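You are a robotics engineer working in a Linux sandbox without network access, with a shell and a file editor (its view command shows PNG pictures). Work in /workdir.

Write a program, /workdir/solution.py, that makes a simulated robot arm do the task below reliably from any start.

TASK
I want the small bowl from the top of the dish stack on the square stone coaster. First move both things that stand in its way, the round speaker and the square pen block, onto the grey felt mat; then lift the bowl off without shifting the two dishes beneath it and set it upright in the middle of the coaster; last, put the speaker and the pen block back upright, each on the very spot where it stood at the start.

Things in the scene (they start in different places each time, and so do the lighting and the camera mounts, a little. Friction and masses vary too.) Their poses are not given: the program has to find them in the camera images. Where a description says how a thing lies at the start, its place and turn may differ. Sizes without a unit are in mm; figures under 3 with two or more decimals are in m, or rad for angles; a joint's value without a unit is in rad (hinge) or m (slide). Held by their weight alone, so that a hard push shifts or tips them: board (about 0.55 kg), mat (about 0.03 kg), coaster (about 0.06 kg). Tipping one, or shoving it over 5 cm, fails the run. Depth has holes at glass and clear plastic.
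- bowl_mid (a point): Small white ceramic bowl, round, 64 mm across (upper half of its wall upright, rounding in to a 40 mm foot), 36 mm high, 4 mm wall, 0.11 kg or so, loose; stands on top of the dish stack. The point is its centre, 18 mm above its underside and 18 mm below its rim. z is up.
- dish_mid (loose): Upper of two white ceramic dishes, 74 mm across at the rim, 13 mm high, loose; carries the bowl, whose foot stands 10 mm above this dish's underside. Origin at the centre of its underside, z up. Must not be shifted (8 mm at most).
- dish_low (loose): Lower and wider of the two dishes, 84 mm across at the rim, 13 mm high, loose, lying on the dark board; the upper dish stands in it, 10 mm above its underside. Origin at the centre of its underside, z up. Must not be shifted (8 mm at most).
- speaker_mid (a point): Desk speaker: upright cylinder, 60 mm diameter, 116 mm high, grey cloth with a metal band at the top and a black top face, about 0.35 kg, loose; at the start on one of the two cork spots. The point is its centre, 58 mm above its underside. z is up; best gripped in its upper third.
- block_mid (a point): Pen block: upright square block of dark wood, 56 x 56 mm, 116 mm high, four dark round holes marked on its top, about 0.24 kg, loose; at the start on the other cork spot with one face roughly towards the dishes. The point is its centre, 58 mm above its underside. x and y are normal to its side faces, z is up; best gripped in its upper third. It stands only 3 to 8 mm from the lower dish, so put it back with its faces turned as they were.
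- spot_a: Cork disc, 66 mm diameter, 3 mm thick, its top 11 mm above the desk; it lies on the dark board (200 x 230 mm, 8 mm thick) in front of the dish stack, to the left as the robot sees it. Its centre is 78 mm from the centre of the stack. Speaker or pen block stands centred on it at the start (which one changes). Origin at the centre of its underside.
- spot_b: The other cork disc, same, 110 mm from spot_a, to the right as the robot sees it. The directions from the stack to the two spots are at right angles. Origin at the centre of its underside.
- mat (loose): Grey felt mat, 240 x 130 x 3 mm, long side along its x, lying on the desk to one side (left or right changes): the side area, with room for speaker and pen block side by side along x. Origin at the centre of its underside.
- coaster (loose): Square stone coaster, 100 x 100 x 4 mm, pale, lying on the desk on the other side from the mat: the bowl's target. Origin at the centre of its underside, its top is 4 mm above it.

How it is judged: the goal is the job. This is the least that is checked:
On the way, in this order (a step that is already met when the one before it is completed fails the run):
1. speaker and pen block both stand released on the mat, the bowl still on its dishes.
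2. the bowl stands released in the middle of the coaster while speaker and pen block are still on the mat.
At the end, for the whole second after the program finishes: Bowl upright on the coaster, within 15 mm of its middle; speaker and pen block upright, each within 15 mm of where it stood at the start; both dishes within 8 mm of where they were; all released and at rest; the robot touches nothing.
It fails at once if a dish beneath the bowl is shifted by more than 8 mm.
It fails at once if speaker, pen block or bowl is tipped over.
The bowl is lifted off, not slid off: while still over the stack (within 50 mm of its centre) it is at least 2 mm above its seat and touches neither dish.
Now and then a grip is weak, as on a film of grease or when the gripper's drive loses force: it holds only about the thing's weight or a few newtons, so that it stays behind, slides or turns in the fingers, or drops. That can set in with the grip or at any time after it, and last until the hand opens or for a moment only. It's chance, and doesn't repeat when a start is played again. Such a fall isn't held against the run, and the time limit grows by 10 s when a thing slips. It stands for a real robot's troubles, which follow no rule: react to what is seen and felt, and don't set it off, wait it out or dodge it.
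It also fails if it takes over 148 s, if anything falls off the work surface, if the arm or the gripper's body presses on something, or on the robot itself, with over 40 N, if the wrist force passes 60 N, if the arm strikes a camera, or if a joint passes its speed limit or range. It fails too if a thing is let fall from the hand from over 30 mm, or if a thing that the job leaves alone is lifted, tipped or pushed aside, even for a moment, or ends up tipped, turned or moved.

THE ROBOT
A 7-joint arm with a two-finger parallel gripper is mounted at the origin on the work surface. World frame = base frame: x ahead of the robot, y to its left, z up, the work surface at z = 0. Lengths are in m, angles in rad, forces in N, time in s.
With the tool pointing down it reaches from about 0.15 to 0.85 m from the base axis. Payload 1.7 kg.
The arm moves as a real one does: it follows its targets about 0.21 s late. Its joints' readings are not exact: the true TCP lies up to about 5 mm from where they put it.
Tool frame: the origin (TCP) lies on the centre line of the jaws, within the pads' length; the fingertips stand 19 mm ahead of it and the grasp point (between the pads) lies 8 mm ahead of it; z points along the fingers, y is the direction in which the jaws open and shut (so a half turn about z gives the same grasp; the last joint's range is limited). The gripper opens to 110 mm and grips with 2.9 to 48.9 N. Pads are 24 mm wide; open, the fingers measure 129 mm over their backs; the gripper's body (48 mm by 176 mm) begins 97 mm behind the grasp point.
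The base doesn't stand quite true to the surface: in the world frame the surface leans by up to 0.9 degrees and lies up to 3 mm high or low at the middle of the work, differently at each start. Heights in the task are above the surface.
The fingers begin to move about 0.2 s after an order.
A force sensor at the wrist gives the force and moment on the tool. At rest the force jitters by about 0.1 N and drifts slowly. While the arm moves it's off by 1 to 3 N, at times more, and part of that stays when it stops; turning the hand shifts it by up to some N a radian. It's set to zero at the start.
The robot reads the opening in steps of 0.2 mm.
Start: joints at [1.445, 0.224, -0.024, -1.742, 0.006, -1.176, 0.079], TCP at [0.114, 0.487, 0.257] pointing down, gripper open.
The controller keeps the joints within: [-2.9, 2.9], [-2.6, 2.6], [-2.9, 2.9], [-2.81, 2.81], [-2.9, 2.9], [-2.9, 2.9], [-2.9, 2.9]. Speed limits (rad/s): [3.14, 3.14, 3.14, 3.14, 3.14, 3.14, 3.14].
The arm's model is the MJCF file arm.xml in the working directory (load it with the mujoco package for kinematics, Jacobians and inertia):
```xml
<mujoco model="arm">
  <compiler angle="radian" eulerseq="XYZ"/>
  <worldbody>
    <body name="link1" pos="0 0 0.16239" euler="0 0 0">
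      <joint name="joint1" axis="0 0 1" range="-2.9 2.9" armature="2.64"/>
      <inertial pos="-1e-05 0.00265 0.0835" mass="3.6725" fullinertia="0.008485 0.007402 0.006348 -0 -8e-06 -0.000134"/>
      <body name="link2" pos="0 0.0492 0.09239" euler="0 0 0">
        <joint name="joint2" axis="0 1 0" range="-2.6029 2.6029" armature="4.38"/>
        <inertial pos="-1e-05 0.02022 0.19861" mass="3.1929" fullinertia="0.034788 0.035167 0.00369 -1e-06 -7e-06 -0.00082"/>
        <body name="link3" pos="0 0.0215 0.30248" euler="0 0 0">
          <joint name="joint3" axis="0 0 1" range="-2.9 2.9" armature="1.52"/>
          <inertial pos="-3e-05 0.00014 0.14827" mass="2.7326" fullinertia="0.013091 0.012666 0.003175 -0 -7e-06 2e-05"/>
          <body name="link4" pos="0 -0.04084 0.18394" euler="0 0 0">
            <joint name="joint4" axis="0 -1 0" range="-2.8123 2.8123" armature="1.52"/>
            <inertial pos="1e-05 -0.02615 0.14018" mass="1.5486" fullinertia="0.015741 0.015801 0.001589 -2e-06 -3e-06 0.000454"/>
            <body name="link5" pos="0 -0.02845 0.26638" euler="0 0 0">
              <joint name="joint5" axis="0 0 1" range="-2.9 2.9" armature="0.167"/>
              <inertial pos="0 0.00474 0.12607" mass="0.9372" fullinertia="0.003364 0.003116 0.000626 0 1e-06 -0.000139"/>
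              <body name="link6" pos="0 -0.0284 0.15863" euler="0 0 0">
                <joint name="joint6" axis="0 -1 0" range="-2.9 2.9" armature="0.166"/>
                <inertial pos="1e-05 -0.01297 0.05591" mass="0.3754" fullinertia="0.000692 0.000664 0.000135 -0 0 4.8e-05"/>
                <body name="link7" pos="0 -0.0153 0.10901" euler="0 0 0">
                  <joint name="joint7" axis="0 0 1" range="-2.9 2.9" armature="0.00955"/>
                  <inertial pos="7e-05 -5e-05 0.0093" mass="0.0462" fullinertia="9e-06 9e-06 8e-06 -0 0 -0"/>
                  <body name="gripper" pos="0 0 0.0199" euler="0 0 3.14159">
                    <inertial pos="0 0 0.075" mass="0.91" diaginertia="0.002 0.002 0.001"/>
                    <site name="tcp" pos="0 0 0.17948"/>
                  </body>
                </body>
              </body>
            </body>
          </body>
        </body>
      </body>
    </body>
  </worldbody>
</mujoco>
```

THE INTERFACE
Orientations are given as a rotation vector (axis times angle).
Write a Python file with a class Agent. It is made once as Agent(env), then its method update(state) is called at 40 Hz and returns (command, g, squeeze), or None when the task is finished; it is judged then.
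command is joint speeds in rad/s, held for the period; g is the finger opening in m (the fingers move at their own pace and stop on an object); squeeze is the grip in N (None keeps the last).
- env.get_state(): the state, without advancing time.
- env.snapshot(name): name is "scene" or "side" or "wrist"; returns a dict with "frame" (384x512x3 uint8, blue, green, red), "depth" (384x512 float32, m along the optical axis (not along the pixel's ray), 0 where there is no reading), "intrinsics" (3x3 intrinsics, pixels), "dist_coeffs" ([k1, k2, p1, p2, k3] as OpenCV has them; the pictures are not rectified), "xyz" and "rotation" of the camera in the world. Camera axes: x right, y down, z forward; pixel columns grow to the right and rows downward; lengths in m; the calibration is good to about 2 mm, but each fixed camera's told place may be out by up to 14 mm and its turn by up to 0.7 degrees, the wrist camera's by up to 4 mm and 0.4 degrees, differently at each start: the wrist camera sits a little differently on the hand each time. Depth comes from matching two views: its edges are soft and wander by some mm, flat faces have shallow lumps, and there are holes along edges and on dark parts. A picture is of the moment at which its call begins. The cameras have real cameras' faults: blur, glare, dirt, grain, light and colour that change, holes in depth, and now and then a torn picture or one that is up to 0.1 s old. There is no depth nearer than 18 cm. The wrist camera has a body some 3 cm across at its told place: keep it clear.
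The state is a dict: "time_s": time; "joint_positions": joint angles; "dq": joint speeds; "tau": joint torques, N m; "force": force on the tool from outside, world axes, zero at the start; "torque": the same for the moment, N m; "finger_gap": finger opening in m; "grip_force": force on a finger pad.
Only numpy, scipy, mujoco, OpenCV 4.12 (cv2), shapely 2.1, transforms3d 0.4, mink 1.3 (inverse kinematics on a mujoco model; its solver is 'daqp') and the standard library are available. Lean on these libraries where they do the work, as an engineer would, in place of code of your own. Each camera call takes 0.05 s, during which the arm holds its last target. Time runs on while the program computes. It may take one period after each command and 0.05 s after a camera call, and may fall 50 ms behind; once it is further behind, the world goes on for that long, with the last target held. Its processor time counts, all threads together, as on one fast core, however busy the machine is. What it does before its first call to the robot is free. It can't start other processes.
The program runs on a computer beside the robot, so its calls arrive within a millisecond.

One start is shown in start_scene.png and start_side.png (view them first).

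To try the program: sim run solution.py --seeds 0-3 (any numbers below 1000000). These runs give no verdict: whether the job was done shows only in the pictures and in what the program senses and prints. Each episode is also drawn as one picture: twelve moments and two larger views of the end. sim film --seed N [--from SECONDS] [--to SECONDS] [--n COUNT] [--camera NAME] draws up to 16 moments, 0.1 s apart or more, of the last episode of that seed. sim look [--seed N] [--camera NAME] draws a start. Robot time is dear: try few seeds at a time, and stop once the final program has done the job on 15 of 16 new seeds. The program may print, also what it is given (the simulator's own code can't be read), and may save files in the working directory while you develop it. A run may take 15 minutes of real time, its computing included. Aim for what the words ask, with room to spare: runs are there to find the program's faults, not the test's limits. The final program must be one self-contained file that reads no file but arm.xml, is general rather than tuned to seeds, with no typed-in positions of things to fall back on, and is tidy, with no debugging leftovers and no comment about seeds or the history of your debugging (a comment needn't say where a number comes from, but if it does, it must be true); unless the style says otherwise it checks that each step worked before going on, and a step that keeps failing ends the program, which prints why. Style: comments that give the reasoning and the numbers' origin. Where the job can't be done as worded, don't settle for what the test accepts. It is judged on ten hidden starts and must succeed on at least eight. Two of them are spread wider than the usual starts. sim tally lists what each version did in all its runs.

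View /workdir/start_scene.png

View /workdir/start_side.png

```bash
cd /workdir; ls -la; sim --help; nproc; python -V
```

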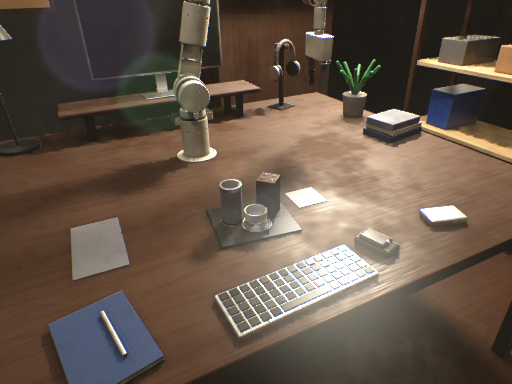

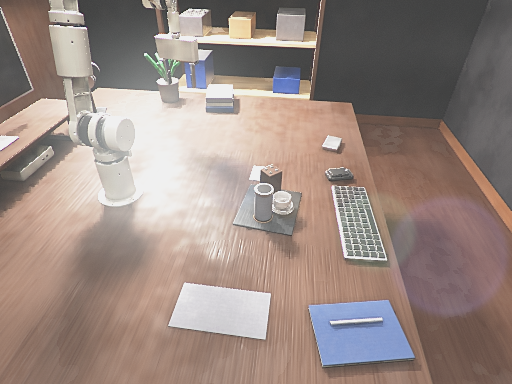

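```text
total 552
drwxr-xr-x  3 agent agent   4096 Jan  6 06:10 .
drwxr-xr-x 23 root  root    4096 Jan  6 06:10 ..
-rw-r--r--  1 agent agent   2395 Jan  1  1970 arm.xml
drwxr-xr-x  2 agent agent   4096 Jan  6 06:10 pics
-rw-r--r--  1 agent agent 278535 Jan  1  1970 start_scene.png
-rw-r--r--  1 agent agent 262952 Jan  1  1970 start_side.png
usage: sim [-h] {run,look,film,tally} ...

positional arguments:
  {run,look,film,tally}

options:
  -h, --help            show this help message and exit
4
Python 3.13.15
```

```bash
cd /workdir; sim run --help; sim look --help; sim film --help; sim tally; ls pics; sim look --seed 1; sim look --seed 2 --camera wrist; python -c "import matplotlib; print(matplotlib.__version__)"
```

```text
usage: sim run [-h] [--seeds SEEDS] [--film] program

positional arguments:
  program

options:
  -h, --help     show this help message and exit
  --seeds SEEDS
  --film
usage: sim look [-h] [--seed SEED] [--camera CAMERA]

options:
  -h, --help       show this help message and exit
  --seed SEED
  --camera CAMERA
usage: sim film [-h] [--seed SEED] [--from START] [--to STOP] [--n N]
                [--camera CAMERA]

options:
  -h, --help       show this help message and exit
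  --seed SEED
  --from START
  --to STOP
  --n N
  --camera CAMERA
no runs yet
picture: /workdir/pics/look_1.png
picture: /workdir/pics/look_2.png
Traceback (most recent call last):
  File "<string>", line 1, in <module>
    import matplotlib; print(matplotlib.__version__)
    ^^^^^^^^^^^^^^^^^
ModuleNotFoundError: No module named 'matplotlib'
```

View /workdir/pics/look_1.png

View /workdir/pics/look_2.png

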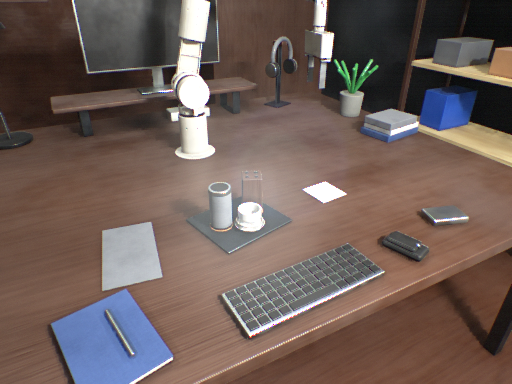

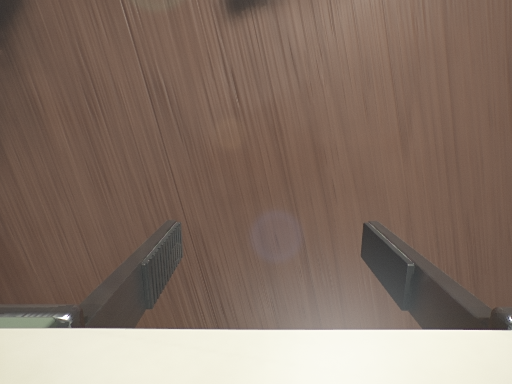

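```bash
cd /workdir; mkdir -p dev data; cat > dev/probe0.py <<'E'
import numpy as np, pickle, time, mujoco
class Agent:
    def __init__(s, env): s.env=env
    def update(s, st):
        np.set_printoptions(precision=4,suppress=True)
        print(st)
        d={n:s.env.snapshot(n) for n in ('scene','side','wrist')}
        d['st']=st
        for n in ('scene','side','wrist'):
            print(n,{k:v for k,v in d[n].items() if k not in('frame','depth')})
        pickle.dump(d,open('data/p0_%d.pkl'%int(time.time()*1000),'wb'))
        m=mujoco.MjModel.from_xml_path('arm.xml');D=mujoco.MjData(m);D.qpos[:]=st['joint_positions'];mujoco.mj_forward(m,D)
        R=D.site_xmat[0].reshape(3,3);p=D.site_xpos[0]
        from scipy.spatial.transform import Rotation as Ro
        print(p,R); r=np.array(d['wrist']['rotation']); r=Ro.from_rotvec(r).as_matrix() if r.size==3 else r
        print(R.T@(d['wrist']['xyz']-p),R.T@r)
        return None
E
sim run dev/probe0.py --seeds 0-5; ls data pics
```

```text
seed 0: ran (1.45 s)
  peaks (forces smoothed over 0.04 s; joint_speed as a share of its limit): {'wrist_N': 0.02, 'joint_speed': 0.0}
  printed:
    {'time_s': 0.0, 'joint_positions': array([ 1.4447,  0.2243, -0.0238, -1.7425,  0.0058, -1.1758,  0.0792]), 'dq': array([-0.0015, -0.0006, -0.001 ,  0.0002,  0.0005,  0.0024,  0.0002]), 'tau': array([ -0.0312, -18.7155,  -0.7842,  11.7861,  -0.4778,   0.029 ,
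             0.028 ]), 'force': array([0., 0., 0.]), 'torque': array([-0.0033, -0.0021, -0.005 ]), 'grip_force': 0.0, 'finger_gap': 0.110357}
    scene {'intrinsics': array([[368.5973,   0.    , 257.532 ],
           [  0.    , 368.7093, 191.9427],
           [  0.    ,   0.    ,   1.    ]]), 'dist_coeffs': array([0., 0., 0., 0., 0.]), 'xyz': array([ 1.3332, -0.4152,  0.6252]), 'rotation': array([-1.8457, -1.1489,  0.6365])}
    side {'intrinsics': array([[331.6853,   0.    , 255.5   ],
           [  0.    , 331.6853, 191.5   ],
           [  0.    ,   0.    ,   1.    ]]), 'dist_coeffs': array([-0.,  0.,  0.,  0.,  0.]), 'xyz': array([ 0.5757, -0.9223,  0.7444]), 'rotation': array([-2.2031, -0.065 ,  0.0301])}
    wrist {'intrinsics': array([[309.424,   0.   , 258.628],
           [  0.   , 309.04 , 194.58 ],
           [  0.   ,   0.   ,   1.   ]]), 'dist_coeffs': array([-0.0549,  0.065 ,  0.0004,  0.0004, -0.0209]), 'xyz': array([0.1219, 0.5525, 0.4176]), 'rotation': array([ 2.8987, -0.3363, -0.039 ])}
    [0.1143 0.4867 0.2571] [[ 0.2287  0.9735 -0.0002]
     [ 0.9735 -0.2287 -0.0008]
     [-0.0008  0.     -1.    ]]
    [ 0.0657 -0.0077 -0.1606] [[-0.0003 -0.975  -0.2221]
     [ 1.     -0.0001 -0.0008]
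     [ 0.0007 -0.2221  0.975 ]]
seed 1: ran (1.45 s)
  peaks (forces smoothed over 0.04 s; joint_speed as a share of its limit): {'wrist_N': 0.02, 'joint_speed': 0.0}
  printed:
    {'time_s': 0.0, 'joint_positions': array([ 1.4447,  0.2243, -0.0238, -1.743 ,  0.0058, -1.1758,  0.0792]), 'dq': array([-0.0012, -0.0001,  0.0014,  0.0007,  0.001 ,  0.0017,  0.0001]), 'tau': array([ -0.2658, -18.3713,  -0.8602,  10.5151,  -0.4713,   0.0611,
             0.0275]), 'force': array([0., 0., 0.]), 'torque': array([ 0.0049, -0.0113,  0.0033]), 'grip_force': 0.0, 'finger_gap': 0.110357}
    scene {'intrinsics': array([[368.5973,   0.    , 257.532 ],
           [  0.    , 368.7093, 191.9427],
           [  0.    ,   0.    ,   1.    ]]), 'dist_coeffs': array([0., 0., 0., 0., 0.]), 'xyz': array([ 1.3469, -0.4308,  0.5717]), 'rotation': array([-1.8312, -1.1068,  0.6509])}
    side {'intrinsics': array([[331.6853,   0.    , 255.5   ],
           [  0.    , 331.6853, 191.5   ],
           [  0.    ,   0.    ,   1.    ]]), 'dist_coeffs': array([-0.,  0.,  0.,  0.,  0.]), 'xyz': array([ 0.5845, -0.9016,  0.7658]), 'rotation': array([-2.231 , -0.0167,  0.0607])}
    wrist {'intrinsics': array([[309.424,   0.   , 258.628],
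           [  0.   , 309.04 , 194.58 ],
           [  0.   ,   0.   ,   1.   ]]), 'dist_coeffs': array([-0.0549,  0.065 ,  0.0004,  0.0004, -0.0209]), 'xyz': array([0.1219, 0.5523, 0.4174]), 'rotation': array([ 2.8982, -0.3362, -0.039 ])}
    [0.1143 0.4864 0.2569] [[ 0.2287  0.9735 -0.0003]
     [ 0.9735 -0.2287 -0.0013]
     [-0.0014  0.0001 -1.    ]]
    [ 0.0657 -0.0077 -0.1606] [[-0.0003 -0.975  -0.2221]
     [ 1.     -0.0001 -0.0008]
     [ 0.0007 -0.2221  0.975 ]]
seed 2: ran (1.45 s)
  peaks (forces smoothed over 0.04 s; joint_speed as a share of its limit): {'wrist_N': 0.05, 'joint_speed': 0.0}
  printed:
    {'time_s': 0.0, 'joint_positions': array([ 1.4447,  0.2243, -0.0238, -1.7425,  0.0058, -1.1758,  0.0792]), 'dq': array([ 0.0007,  0.0003,  0.0007, -0.0007,  0.0009, -0.0009, -0.0002]), 'tau': array([  0.0263, -18.7825,  -0.7926,  11.77  ,  -0.4637,   0.0262,
            -0.0049]), 'force': array([0., 0., 0.]), 'torque': array([ 0.0012,  0.0065, -0.0035]), 'grip_force': 0.0, 'finger_gap': 0.110357}
    scene {'intrinsics': array([[368.5973,   0.    , 257.532 ],
           [  0.    , 368.7093, 191.9427],
           [  0.    ,   0.    ,   1.    ]]), 'dist_coeffs': array([0., 0., 0., 0., 0.]), 'xyz': array([ 1.3476, -0.4022,  0.6006]), 'rotation': array([-1.8502, -1.1519,  0.6639])}
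    side {'intrinsics': array([[331.6853,   0.    , 255.5   ],
           [  0.    , 331.6853, 191.5   ],
           [  0.    ,   0.    ,   1.    ]]), 'dist_coeffs': array([-0.,  0.,  0.,  0.,  0.]), 'xyz': array([ 0.5722, -0.9024,  0.7797]), 'rotation': array([-2.2413, -0.0582,  0.0032])}
    wrist {'intrinsics': array([[309.424,   0.   , 258.628],
           [  0.   , 309.04 , 194.58 ],
           [  0.   ,   0.   ,   1.   ]]), 'dist_coeffs': array([-0.0549,  0.065 ,  0.0004,  0.0004, -0.0209]), 'xyz': array([0.1219, 0.5525, 0.4176]), 'rotation': array([ 2.8987, -0.3363, -0.039 ])}
    [0.1143 0.4867 0.2571] [[ 0.2287  0.9735 -0.0002]
     [ 0.9735 -0.2287 -0.0008]
     [-0.0008  0.     -1.    ]]
    [ 0.0657 -0.0077 -0.1606] [[-0.0003 -0.975  -0.2221]
     [ 1.     -0.0001 -0.0008]
     [ 0.0007 -0.2221  0.975 ]]
seed 3: ran (1.45 s)
  peaks (forces smoothed over 0.04 s; joint_speed as a share of its limit): {'wrist_N': 0.02, 'joint_speed': 0.0}
  printed:
    {'time_s': 0.0, 'joint_positions': array([ 1.4447,  0.2243, -0.0239, -1.743 ,  0.0058, -1.1758,  0.0792]), 'dq': array([ 0.0001,  0.0007,  0.    , -0.0012, -0.0002, -0.0005,  0.0004]), 'tau': array([  0.2787, -18.6314,  -0.6131,  10.4004,  -0.4447,   0.0508,
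             0.0338]), 'force': array([0., 0., 0.]), 'torque': array([-0.0033, -0.0046, -0.007 ]), 'grip_force': 0.0, 'finger_gap': 0.110357}
    scene {'intrinsics': array([[368.5973,   0.    , 257.532 ],
           [  0.    , 368.7093, 191.9427],
           [  0.    ,   0.    ,   1.    ]]), 'dist_coeffs': array([0., 0., 0., 0., 0.]), 'xyz': array([ 1.3426, -0.4136,  0.6141]), 'rotation': array([-1.8645, -1.1617,  0.6425])}
    side {'intrinsics': array([[331.6853,   0.    , 255.5   ],
           [  0.    , 331.6853, 191.5   ],
           [  0.    ,   0.    ,   1.    ]]), 'dist_coeffs': array([-0.,  0.,  0.,  0.,  0.]), 'xyz': array([ 0.5437, -0.8878,  0.7482]), 'rotation': array([-2.2265, -0.0669, -0.0011])}
    wrist {'intrinsics': array([[309.424,   0.   , 258.628],
           [  0.   , 309.04 , 194.58 ],
           [  0.   ,   0.   ,   1.   ]]), 'dist_coeffs': array([-0.0549,  0.065 ,  0.0004,  0.0004, -0.0209]), 'xyz': array([0.1219, 0.5523, 0.4174]), 'rotation': array([ 2.8982, -0.3363, -0.039 ])}
    [0.1143 0.4864 0.2569] [[ 0.2288  0.9735 -0.0003]
     [ 0.9735 -0.2288 -0.0013]
     [-0.0014  0.0001 -1.    ]]
    [ 0.0657 -0.0077 -0.1606] [[-0.0003 -0.975  -0.2221]
     [ 1.     -0.0001 -0.0008]
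     [ 0.0007 -0.2221  0.975 ]]
seed 4: ran (1.45 s)
  peaks (forces smoothed over 0.04 s; joint_speed as a share of its limit): {'wrist_N': 0.02, 'joint_speed': 0.0}
  printed:
    {'time_s': 0.0, 'joint_positions': array([ 1.4447,  0.2243, -0.0238, -1.7424,  0.0058, -1.1758,  0.0792]), 'dq': array([-0.0002, -0.0007, -0.0007,  0.0005,  0.0009, -0.0005, -0.0001]), 'tau': array([ -0.1924, -18.3879,  -0.8523,  11.8678,  -0.4985,   0.0954,
            -0.0123]), 'force': array([0., 0., 0.]), 'torque': array([ 0.013 , -0.0093,  0.0139]), 'grip_force': 0.0, 'finger_gap': 0.110357}
    scene {'intrinsics': array([[368.5973,   0.    , 257.532 ],
           [  0.    , 368.7093, 191.9427],
           [  0.    ,   0.    ,   1.    ]]), 'dist_coeffs': array([0., 0., 0., 0., 0.]), 'xyz': array([ 1.3528, -0.3868,  0.6096]), 'rotation': array([-1.8343, -1.1297,  0.6904])}
    side {'intrinsics': array([[331.6853,   0.    , 255.5   ],
           [  0.    , 331.6853, 191.5   ],
           [  0.    ,   0.    ,   1.    ]]), 'dist_coeffs': array([-0.,  0.,  0.,  0.,  0.]), 'xyz': array([ 0.5968, -0.9312,  0.7853]), 'rotation': array([-2.2218, -0.1041,  0.069 ])}
    wrist {'intrinsics': array([[309.424,   0.   , 258.628],
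           [  0.   , 309.04 , 194.58 ],
           [  0.   ,   0.   ,   1.   ]]), 'dist_coeffs': array([-0.0549,  0.065 ,  0.0004,  0.0004, -0.0209]), 'xyz': array([0.1219, 0.5525, 0.4176]), 'rotation': array([ 2.8987, -0.3363, -0.039 ])}
    [0.1143 0.4867 0.2571] [[ 0.2287  0.9735 -0.0002]
     [ 0.9735 -0.2287 -0.0008]
     [-0.0008  0.     -1.    ]]
    [ 0.0657 -0.0077 -0.1606] [[-0.0003 -0.975  -0.2221]
     [ 1.     -0.0001 -0.0008]
     [ 0.0007 -0.2221  0.975 ]]
seed 5: ran (1.45 s)
  peaks (forces smoothed over 0.04 s; joint_speed as a share of its limit): {'wrist_N': 0.02, 'joint_speed': 0.0}
  printed:
    {'time_s': 0.0, 'joint_positions': array([ 1.4447,  0.2243, -0.0238, -1.7425,  0.0058, -1.1758,  0.0792]), 'dq': array([-0.0009, -0.0011,  0.0007,  0.0001,  0.0004, -0.0013, -0.0008]), 'tau': array([ -0.0019, -18.8759,  -0.8038,  11.7149,  -0.4897,   0.0146,
             0.0404]), 'force': array([0., 0., 0.]), 'torque': array([-0.0011,  0.0029,  0.0047]), 'grip_force': 0.0, 'finger_gap': 0.110357}
    scene {'intrinsics': array([[368.5973,   0.    , 257.532 ],
           [  0.    , 368.7093, 191.9427],
           [  0.    ,   0.    ,   1.    ]]), 'dist_coeffs': array([0., 0., 0., 0., 0.]), 'xyz': array([ 1.3435, -0.4256,  0.6037]), 'rotation': array([-1.8282, -1.1508,  0.6351])}
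    side {'intrinsics': array([[331.6853,   0.    , 255.5   ],
           [  0.    , 331.6853, 191.5   ],
           [  0.    ,   0.    ,   1.    ]]), 'dist_coeffs': array([-0.,  0.,  0.,  0.,  0.]), 'xyz': array([ 0.5531, -0.9155,  0.7617]), 'rotation': array([-2.1995, -0.0262,  0.0389])}
    wrist {'intrinsics': array([[309.424,   0.   , 258.628],
           [  0.   , 309.04 , 194.58 ],
           [  0.   ,   0.   ,   1.   ]]), 'dist_coeffs': array([-0.0549,  0.065 ,  0.0004,  0.0004, -0.0209]), 'xyz': array([0.1219, 0.5525, 0.4176]), 'rotation': array([ 2.8987, -0.3363, -0.039 ])}
    [0.1143 0.4867 0.2571] [[ 0.2287  0.9735 -0.0002]
     [ 0.9735 -0.2287 -0.0008]
     [-0.0008  0.     -1.    ]]
    [ 0.0657 -0.0077 -0.1606] [[-0.0003 -0.975  -0.222 ]
     [ 1.     -0.0001 -0.0008]
     [ 0.0007 -0.222   0.975 ]]
6 run
data:
p0_1799215898343.pkl
p0_1799215898683.pkl
p0_1799215900701.pkl
p0_1799215901519.pkl
p0_1799215907482.pkl
p0_1799215907775.pkl

pics:
look_1.png
look_2.png
```

```bash
cd /workdir; cat > dev/viz.py <<'E'
import numpy as np, cv2, pickle, glob
from scipy.spatial.transform import Rotation as Ro
def cloud(s):
    h,w=s['depth'].shape
    uv=np.stack(np.meshgrid(np.arange(w),np.arange(h)),-1).reshape(-1,1,2).astype(np.float32)
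    r=cv2.undistortPoints(uv,s['intrinsics'],s['dist_coeffs']).reshape(h,w,2)
    r=np.dstack([r,np.ones((h,w))])
    return (r*s['depth'][...,None])@Ro.from_rotvec(s['rotation']).as_matrix().T+s['xyz']
def hmap(s,lo=-.02,hi=.14):
    P=cloud(s); im=cv2.applyColorMap(np.clip((P[...,2]-lo)/(hi-lo)*255,0,255).astype(np.uint8),cv2.COLORMAP_TURBO); im[s['depth']==0]=0
    return im
def ortho(s,z=0,x0=0.05,x1=0.95,y0=-.65,y1=.65,res=.002):
    X,Y=np.meshgrid(np.arange(x1,x0,-res),np.arange(y1,y0,-res),indexing='ij')
    P=np.dstack([X,Y,np.full_like(X,z)]); c=(P-s['xyz'])@Ro.from_rotvec(s['rotation']).as_matrix()
    uv=cv2.projectPoints(c.reshape(-1,3),np.zeros(3),np.zeros(3),s['intrinsics'],s['dist_coeffs'])[0].reshape(*X.shape,2).astype(np.float32)
    return cv2.remap(s['frame'],uv[...,0],uv[...,1],cv2.INTER_LINEAR)
E
cat > dev/v0.py <<'E'
from viz import *
fs=sorted(glob.glob('data/p0*'))
rows=[]
for f in fs[:3]:
    d=pickle.load(open(f,'rb'))
    rows.append(np.hstack([d['scene']['frame'],hmap(d['scene']),d['side']['frame'],hmap(d['side'])]))
cv2.imwrite('pics/a.png',np.vstack(rows))
r=[np.hstack([ortho(pickle.load(open(f,'rb'))[c]) for f in fs[k:k+3]]) for k in (0,3) for c in('scene','side')]
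cv2.imwrite('pics/b.png',np.vstack(r))
E
python dev/v0.py
```

View /workdir/pics/a.png

View /workdir/pics/b.png

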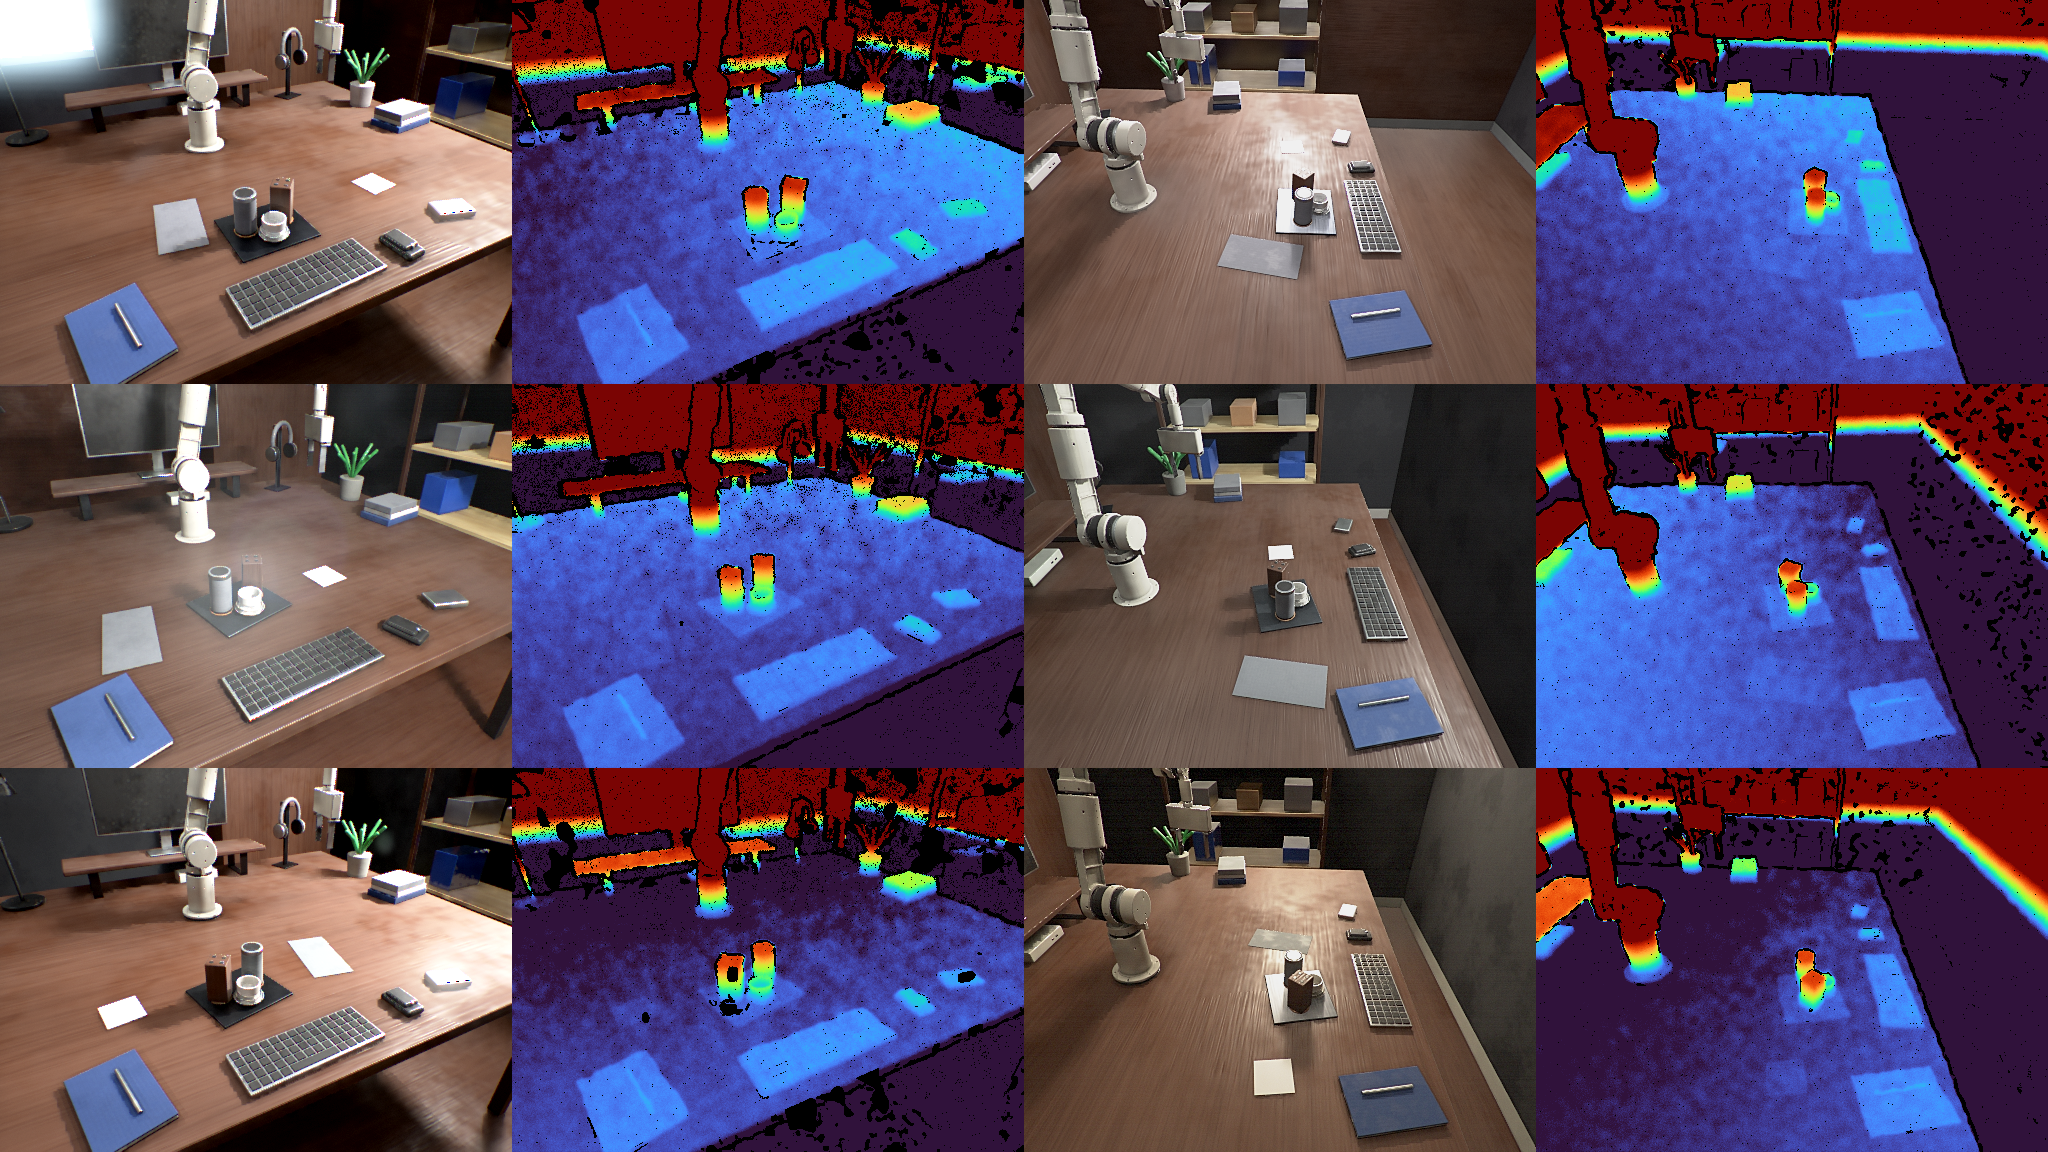

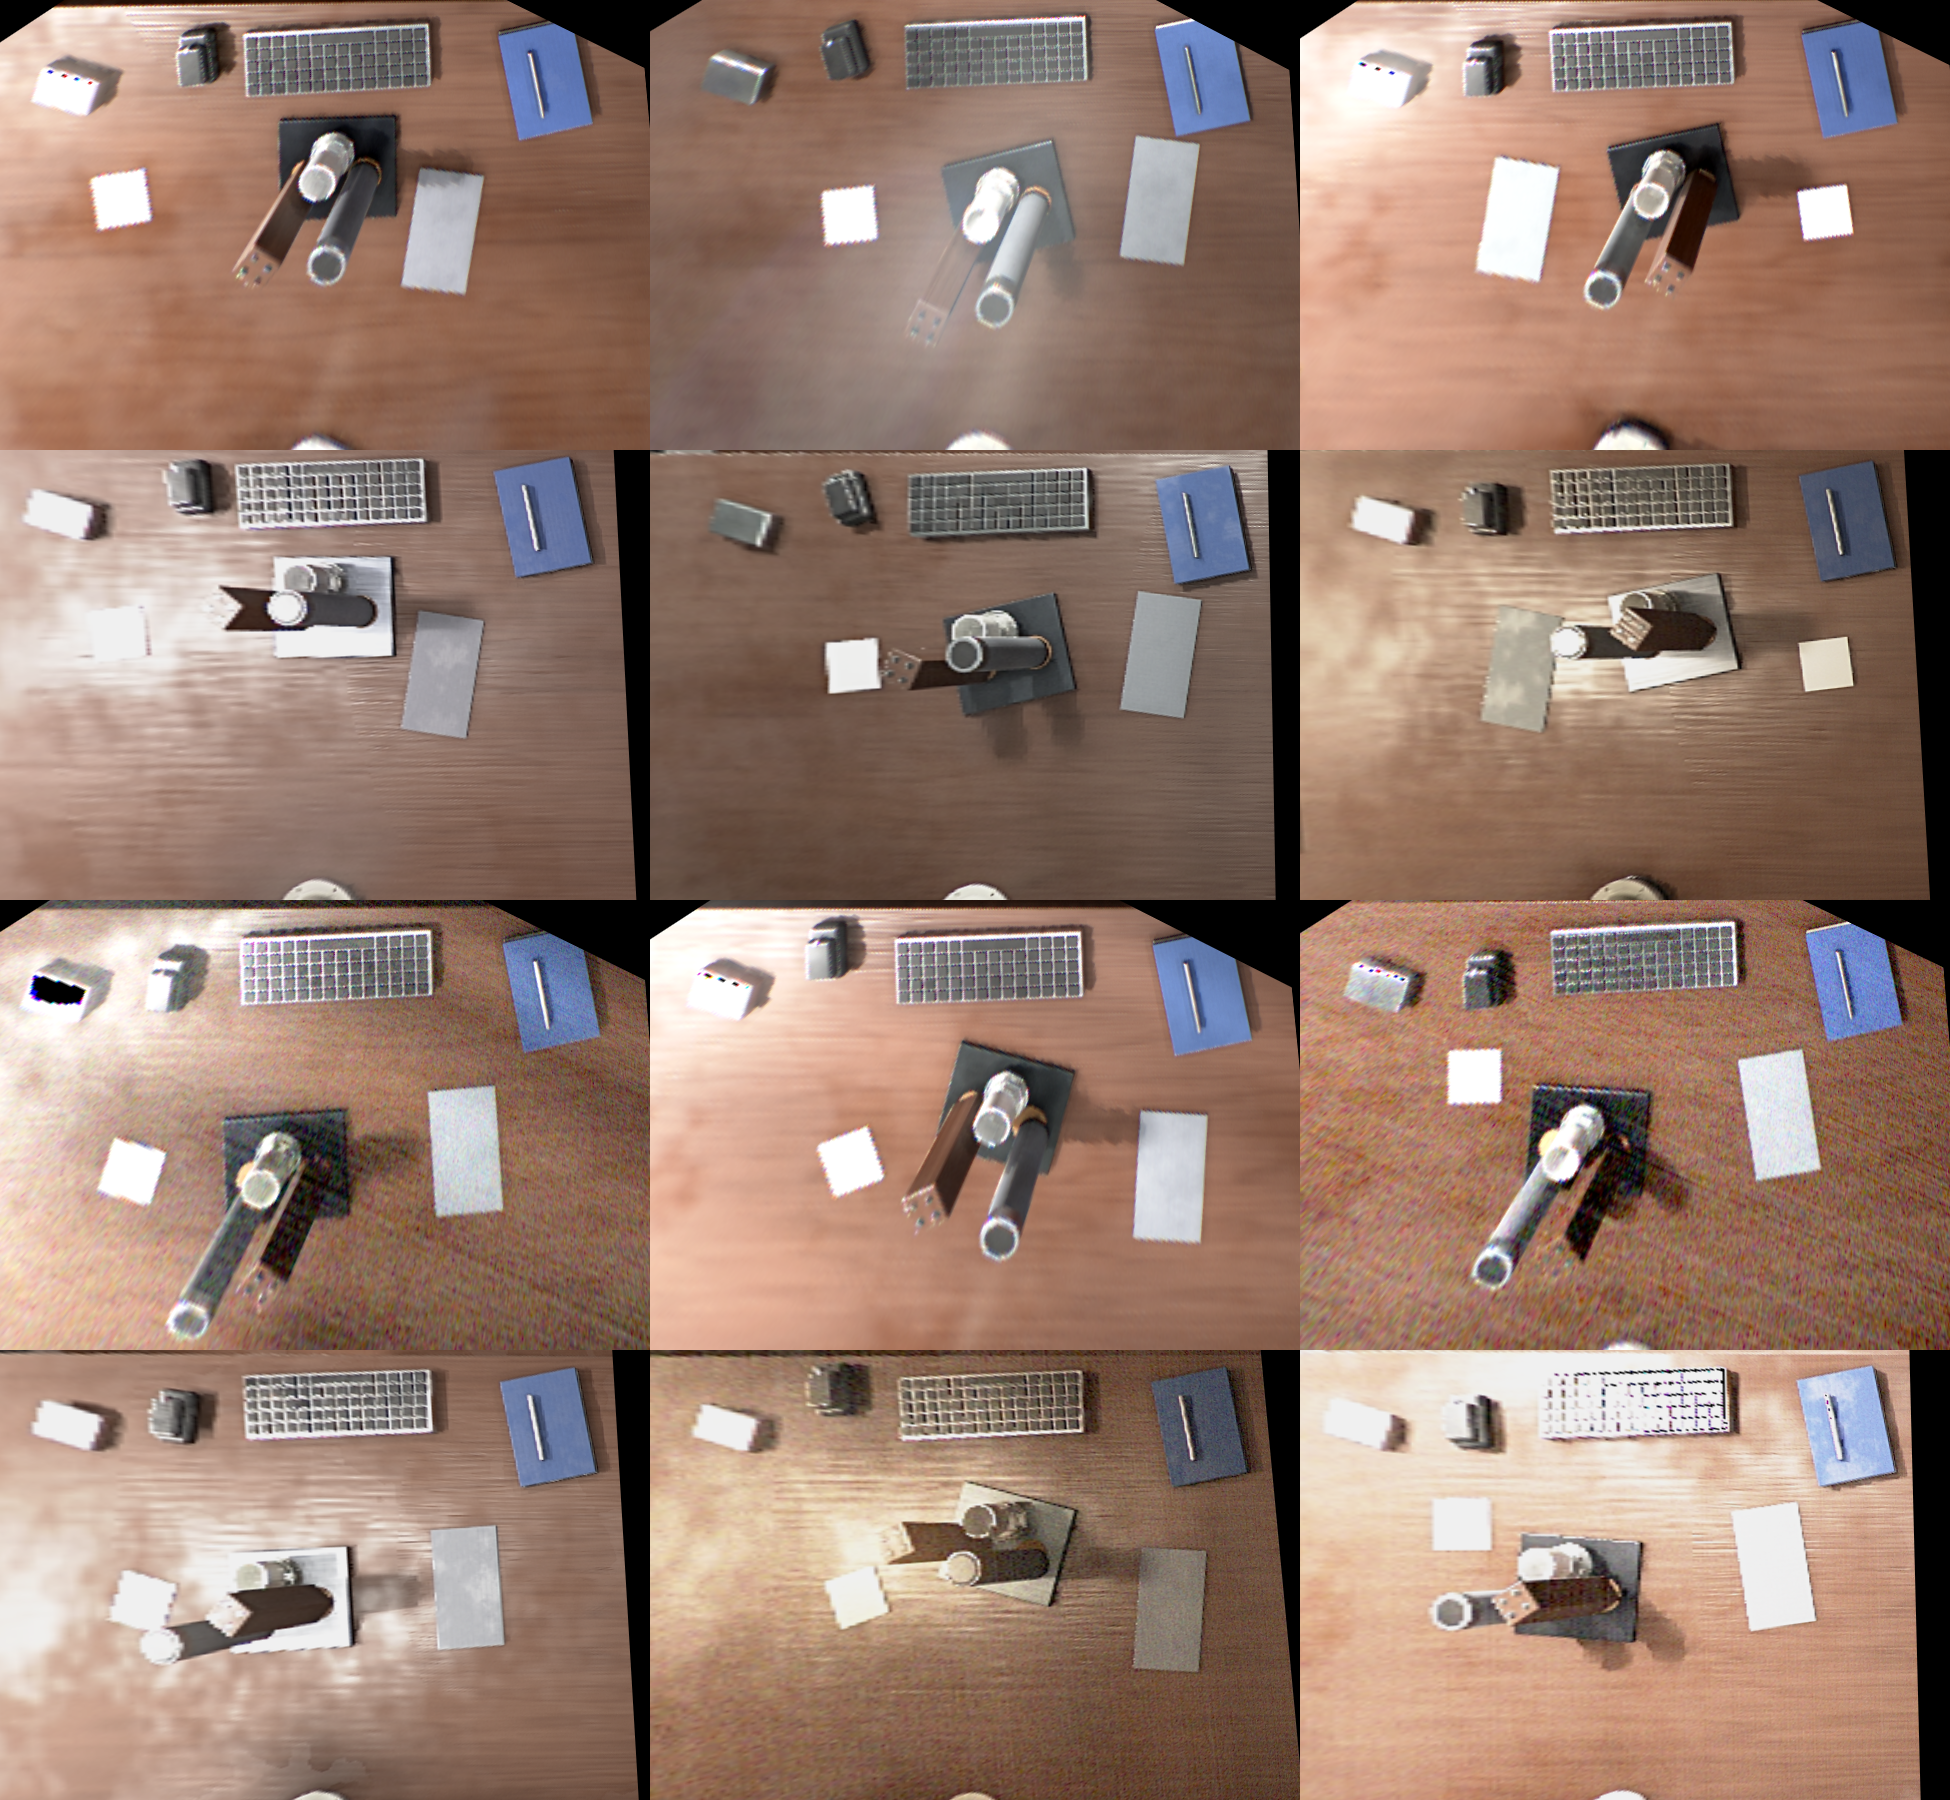

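```bash
cd /workdir; cat > dev/coarse.py <<'E'
import numpy as np, cv2
from scipy.spatial.transform import Rotation
from scipy import ndimage
class View:
    def __init__(self, shot):
        self.frame, self.depth = shot["frame"], shot["depth"]
        self.K, self.dist = np.asarray(shot["intrinsics"]), np.asarray(shot["dist_coeffs"])
        self.xyz = np.array(shot["xyz"], float)
        self.R = Rotation.from_rotvec(shot["rotation"]).as_matrix()
    def cloud(self, step=1):
        v, u = np.nonzero(self.depth[::step, ::step] > 0)
        v, u = v*step, u*step
        rays = cv2.undistortPoints(np.c_[u, v].astype(np.float32)[:, None], self.K, self.dist)[:, 0]
        return (np.c_[rays, np.ones(len(u))] * self.depth[v, u, None]) @ self.R.T + self.xyz
    def pixels(self, p):
        c = (p - self.xyz) @ self.R
        x, y = c[..., 0] / c[..., 2], c[..., 1] / c[..., 2]
        k1, k2, p1, p2, k3 = self.dist
        r2 = np.minimum(x * x + y * y, 1.5)
        k = 1 + r2 * (k1 + r2 * (k2 + r2 * k3))
        xd = x * k + 2 * p1 * x * y + p2 * (r2 + 2 * x * x)
        yd = y * k + p1 * (r2 + 2 * y * y) + 2 * p2 * x * y
        return np.stack([self.K[0, 0] * xd + self.K[0, 2], self.K[1, 1] * yd + self.K[1, 2]], -1).astype(np.float32)
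def fit_desk(P):
    r=np.hypot(P[:,0],P[:,1])
    P=P[(r>.15)&(r<.8)&(P[:,0]>.05)&(abs(P[:,2])<.05)]
    A=np.c_[P[:,:2],np.ones(len(P))]
    c=np.array([0,0,np.median(P[:,2])])
    for band in (.02,.01,.006,.004,.003):
        k=abs(P[:,2]-A@c)<band
        c=np.linalg.lstsq(A[k],P[k,2],rcond=None)[0]
    return c
def zof(c,xy): return xy[...,0]*c[0]+xy[...,1]*c[1]+c[2]
def tall(P,c):
    h=P[:,2]-zof(c,P); r=np.hypot(P[:,0],P[:,1])
    k=(h>.085)&(h<.3)&(r>.18)&(r<.85)&(P[:,0]>.1); P=P[k];h=h[k]
    ij=((P[:,:2]+1)/.01).astype(int); g=np.zeros((200,200),int); np.add.at(g,tuple(ij.T),1)
    lab,n=ndimage.label(ndimage.binary_dilation(g>=3,iterations=4)); l=lab[tuple(ij.T)]
    out=[]
    for i in range(1,n+1):
        m=l==i
        if m.sum()>100: out.append((m.sum(),P[m,:2].mean(0),np.percentile(h[m],95),np.sqrt(np.linalg.eigvalsh(np.cov(P[m,:2].T)))))
    return out
def rect_search(view,c,h,size,centre,half,res,angles):
    n=int(half/res); ax=np.arange(-n,n+1)*res
    xy=np.stack(np.meshgrid(ax,ax),-1)+centre
    uv=view.pixels(np.dstack([xy,zof(c,xy)+h]))
    img=cv2.remap(view.frame,uv,None,cv2.INTER_LINEAR,borderMode=cv2.BORDER_REPLICATE).astype(np.float32)
    lg=np.log(img+20); f=np.dstack([lg.mean(2),3*(lg[...,0]-lg[...,2])])
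    a,b=int(round(size[0]/2/res)),int(round(size[1]/2/res)); best=[]
    for t in angles:
        M=cv2.getRotationMatrix2D((n,n),np.degrees(t),1)
        r=cv2.warpAffine(f,M,(2*n+1,)*2,borderMode=cv2.BORDER_REPLICATE)
        sides=[]
        for axis,d,L in((1,a,b),(0,b,a)):
            s=cv2.blur(r,(3,L) if axis==1 else (L,3))
            e=np.roll(s,2,axis)-np.roll(s,-2,axis); e=np.hypot(e[...,0],e[...,1])
            for sg in(-1,1):
                for o in (-1,1): sides.append(np.roll(np.roll(e,sg*d,axis),o*L//2,1-axis))
        sc=np.exp(np.mean(np.log(np.array(sides)+.02),0))
        i,j=np.unravel_index(sc.argmax(),sc.shape)
        p=np.array([j-n,i-n])*res; R=np.array([[np.cos(t),-np.sin(t)],[np.sin(t),np.cos(t)]])
        best.append((sc[i,j],centre+R@p,t))
    return max(best,key=lambda b:b[0])
if __name__=='__main__':
    import glob,pickle,time
    np.set_printoptions(precision=3,suppress=True)
    for f in sorted(glob.glob('data/p0*')):
        d=pickle.load(open(f,'rb'));print(f)
        for n in('scene','side'):
            v=View(d[n]);P=v.cloud();c=fit_desk(P);T=tall(P,c);print(n,c,T)
E
python dev/coarse.py
```

```text
data/p0_1799215898343.pkl
scene [ 0.002  0.021 -0.004] [(np.int64(982), array([ 0.62 , -0.038]), np.float64(0.12877164971231642), array([0.016, 0.057]))]
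side [ 0.011  0.015 -0.007] [(np.int64(652), array([ 0.624, -0.042]), np.float64(0.12860072365975306), array([0.017, 0.055]))]
data/p0_1799215898683.pkl
scene [-0.01   0.004 -0.001] [(np.int64(839), array([ 0.549, -0.078]), np.float64(0.12800848312242188), array([0.016, 0.056]))]
side [-0.017 -0.003  0.002] [(np.int64(674), array([ 0.535, -0.082]), np.float64(0.12827269502427271), array([0.017, 0.056]))]
data/p0_1799215900701.pkl
scene [ 0.017  0.001 -0.022] [(np.int64(835), array([ 0.575, -0.102]), np.float64(0.12906097662188643), array([0.016, 0.057]))]
side [ 0.018 -0.006 -0.024] [(np.int64(773), array([ 0.577, -0.114]), np.float64(0.12948406429474993), array([0.017, 0.056]))]
data/p0_1799215901519.pkl
scene [-0.008  0.017  0.025] [(np.int64(565), array([0.434, 0.051]), np.float64(0.12889573234900803), array([0.015, 0.06 ]))]
side [-0.01   0.014  0.009] [(np.int64(585), array([0.429, 0.029]), np.float64(0.12824196666027168), array([0.016, 0.061]))]
data/p0_1799215907482.pkl
scene [-0.017 -0.004  0.025] [(np.int64(952), array([ 0.564, -0.071]), np.float64(0.1280789143781719), array([0.016, 0.063]))]
side [-0.016  0.002  0.011] [(np.int64(619), array([ 0.549, -0.088]), np.float64(0.12987428360092093), array([0.017, 0.062]))]
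data/p0_1799215907775.pkl
scene [-0.005  0.007  0.004] [(np.int64(717), array([0.475, 0.049]), np.float64(0.13111454570112144), array([0.016, 0.053]))]
side [0.003 0.019 0.   ] [(np.int64(512), array([0.459, 0.053]), np.float64(0.13003891547727725), array([0.016, 0.053]))]
```

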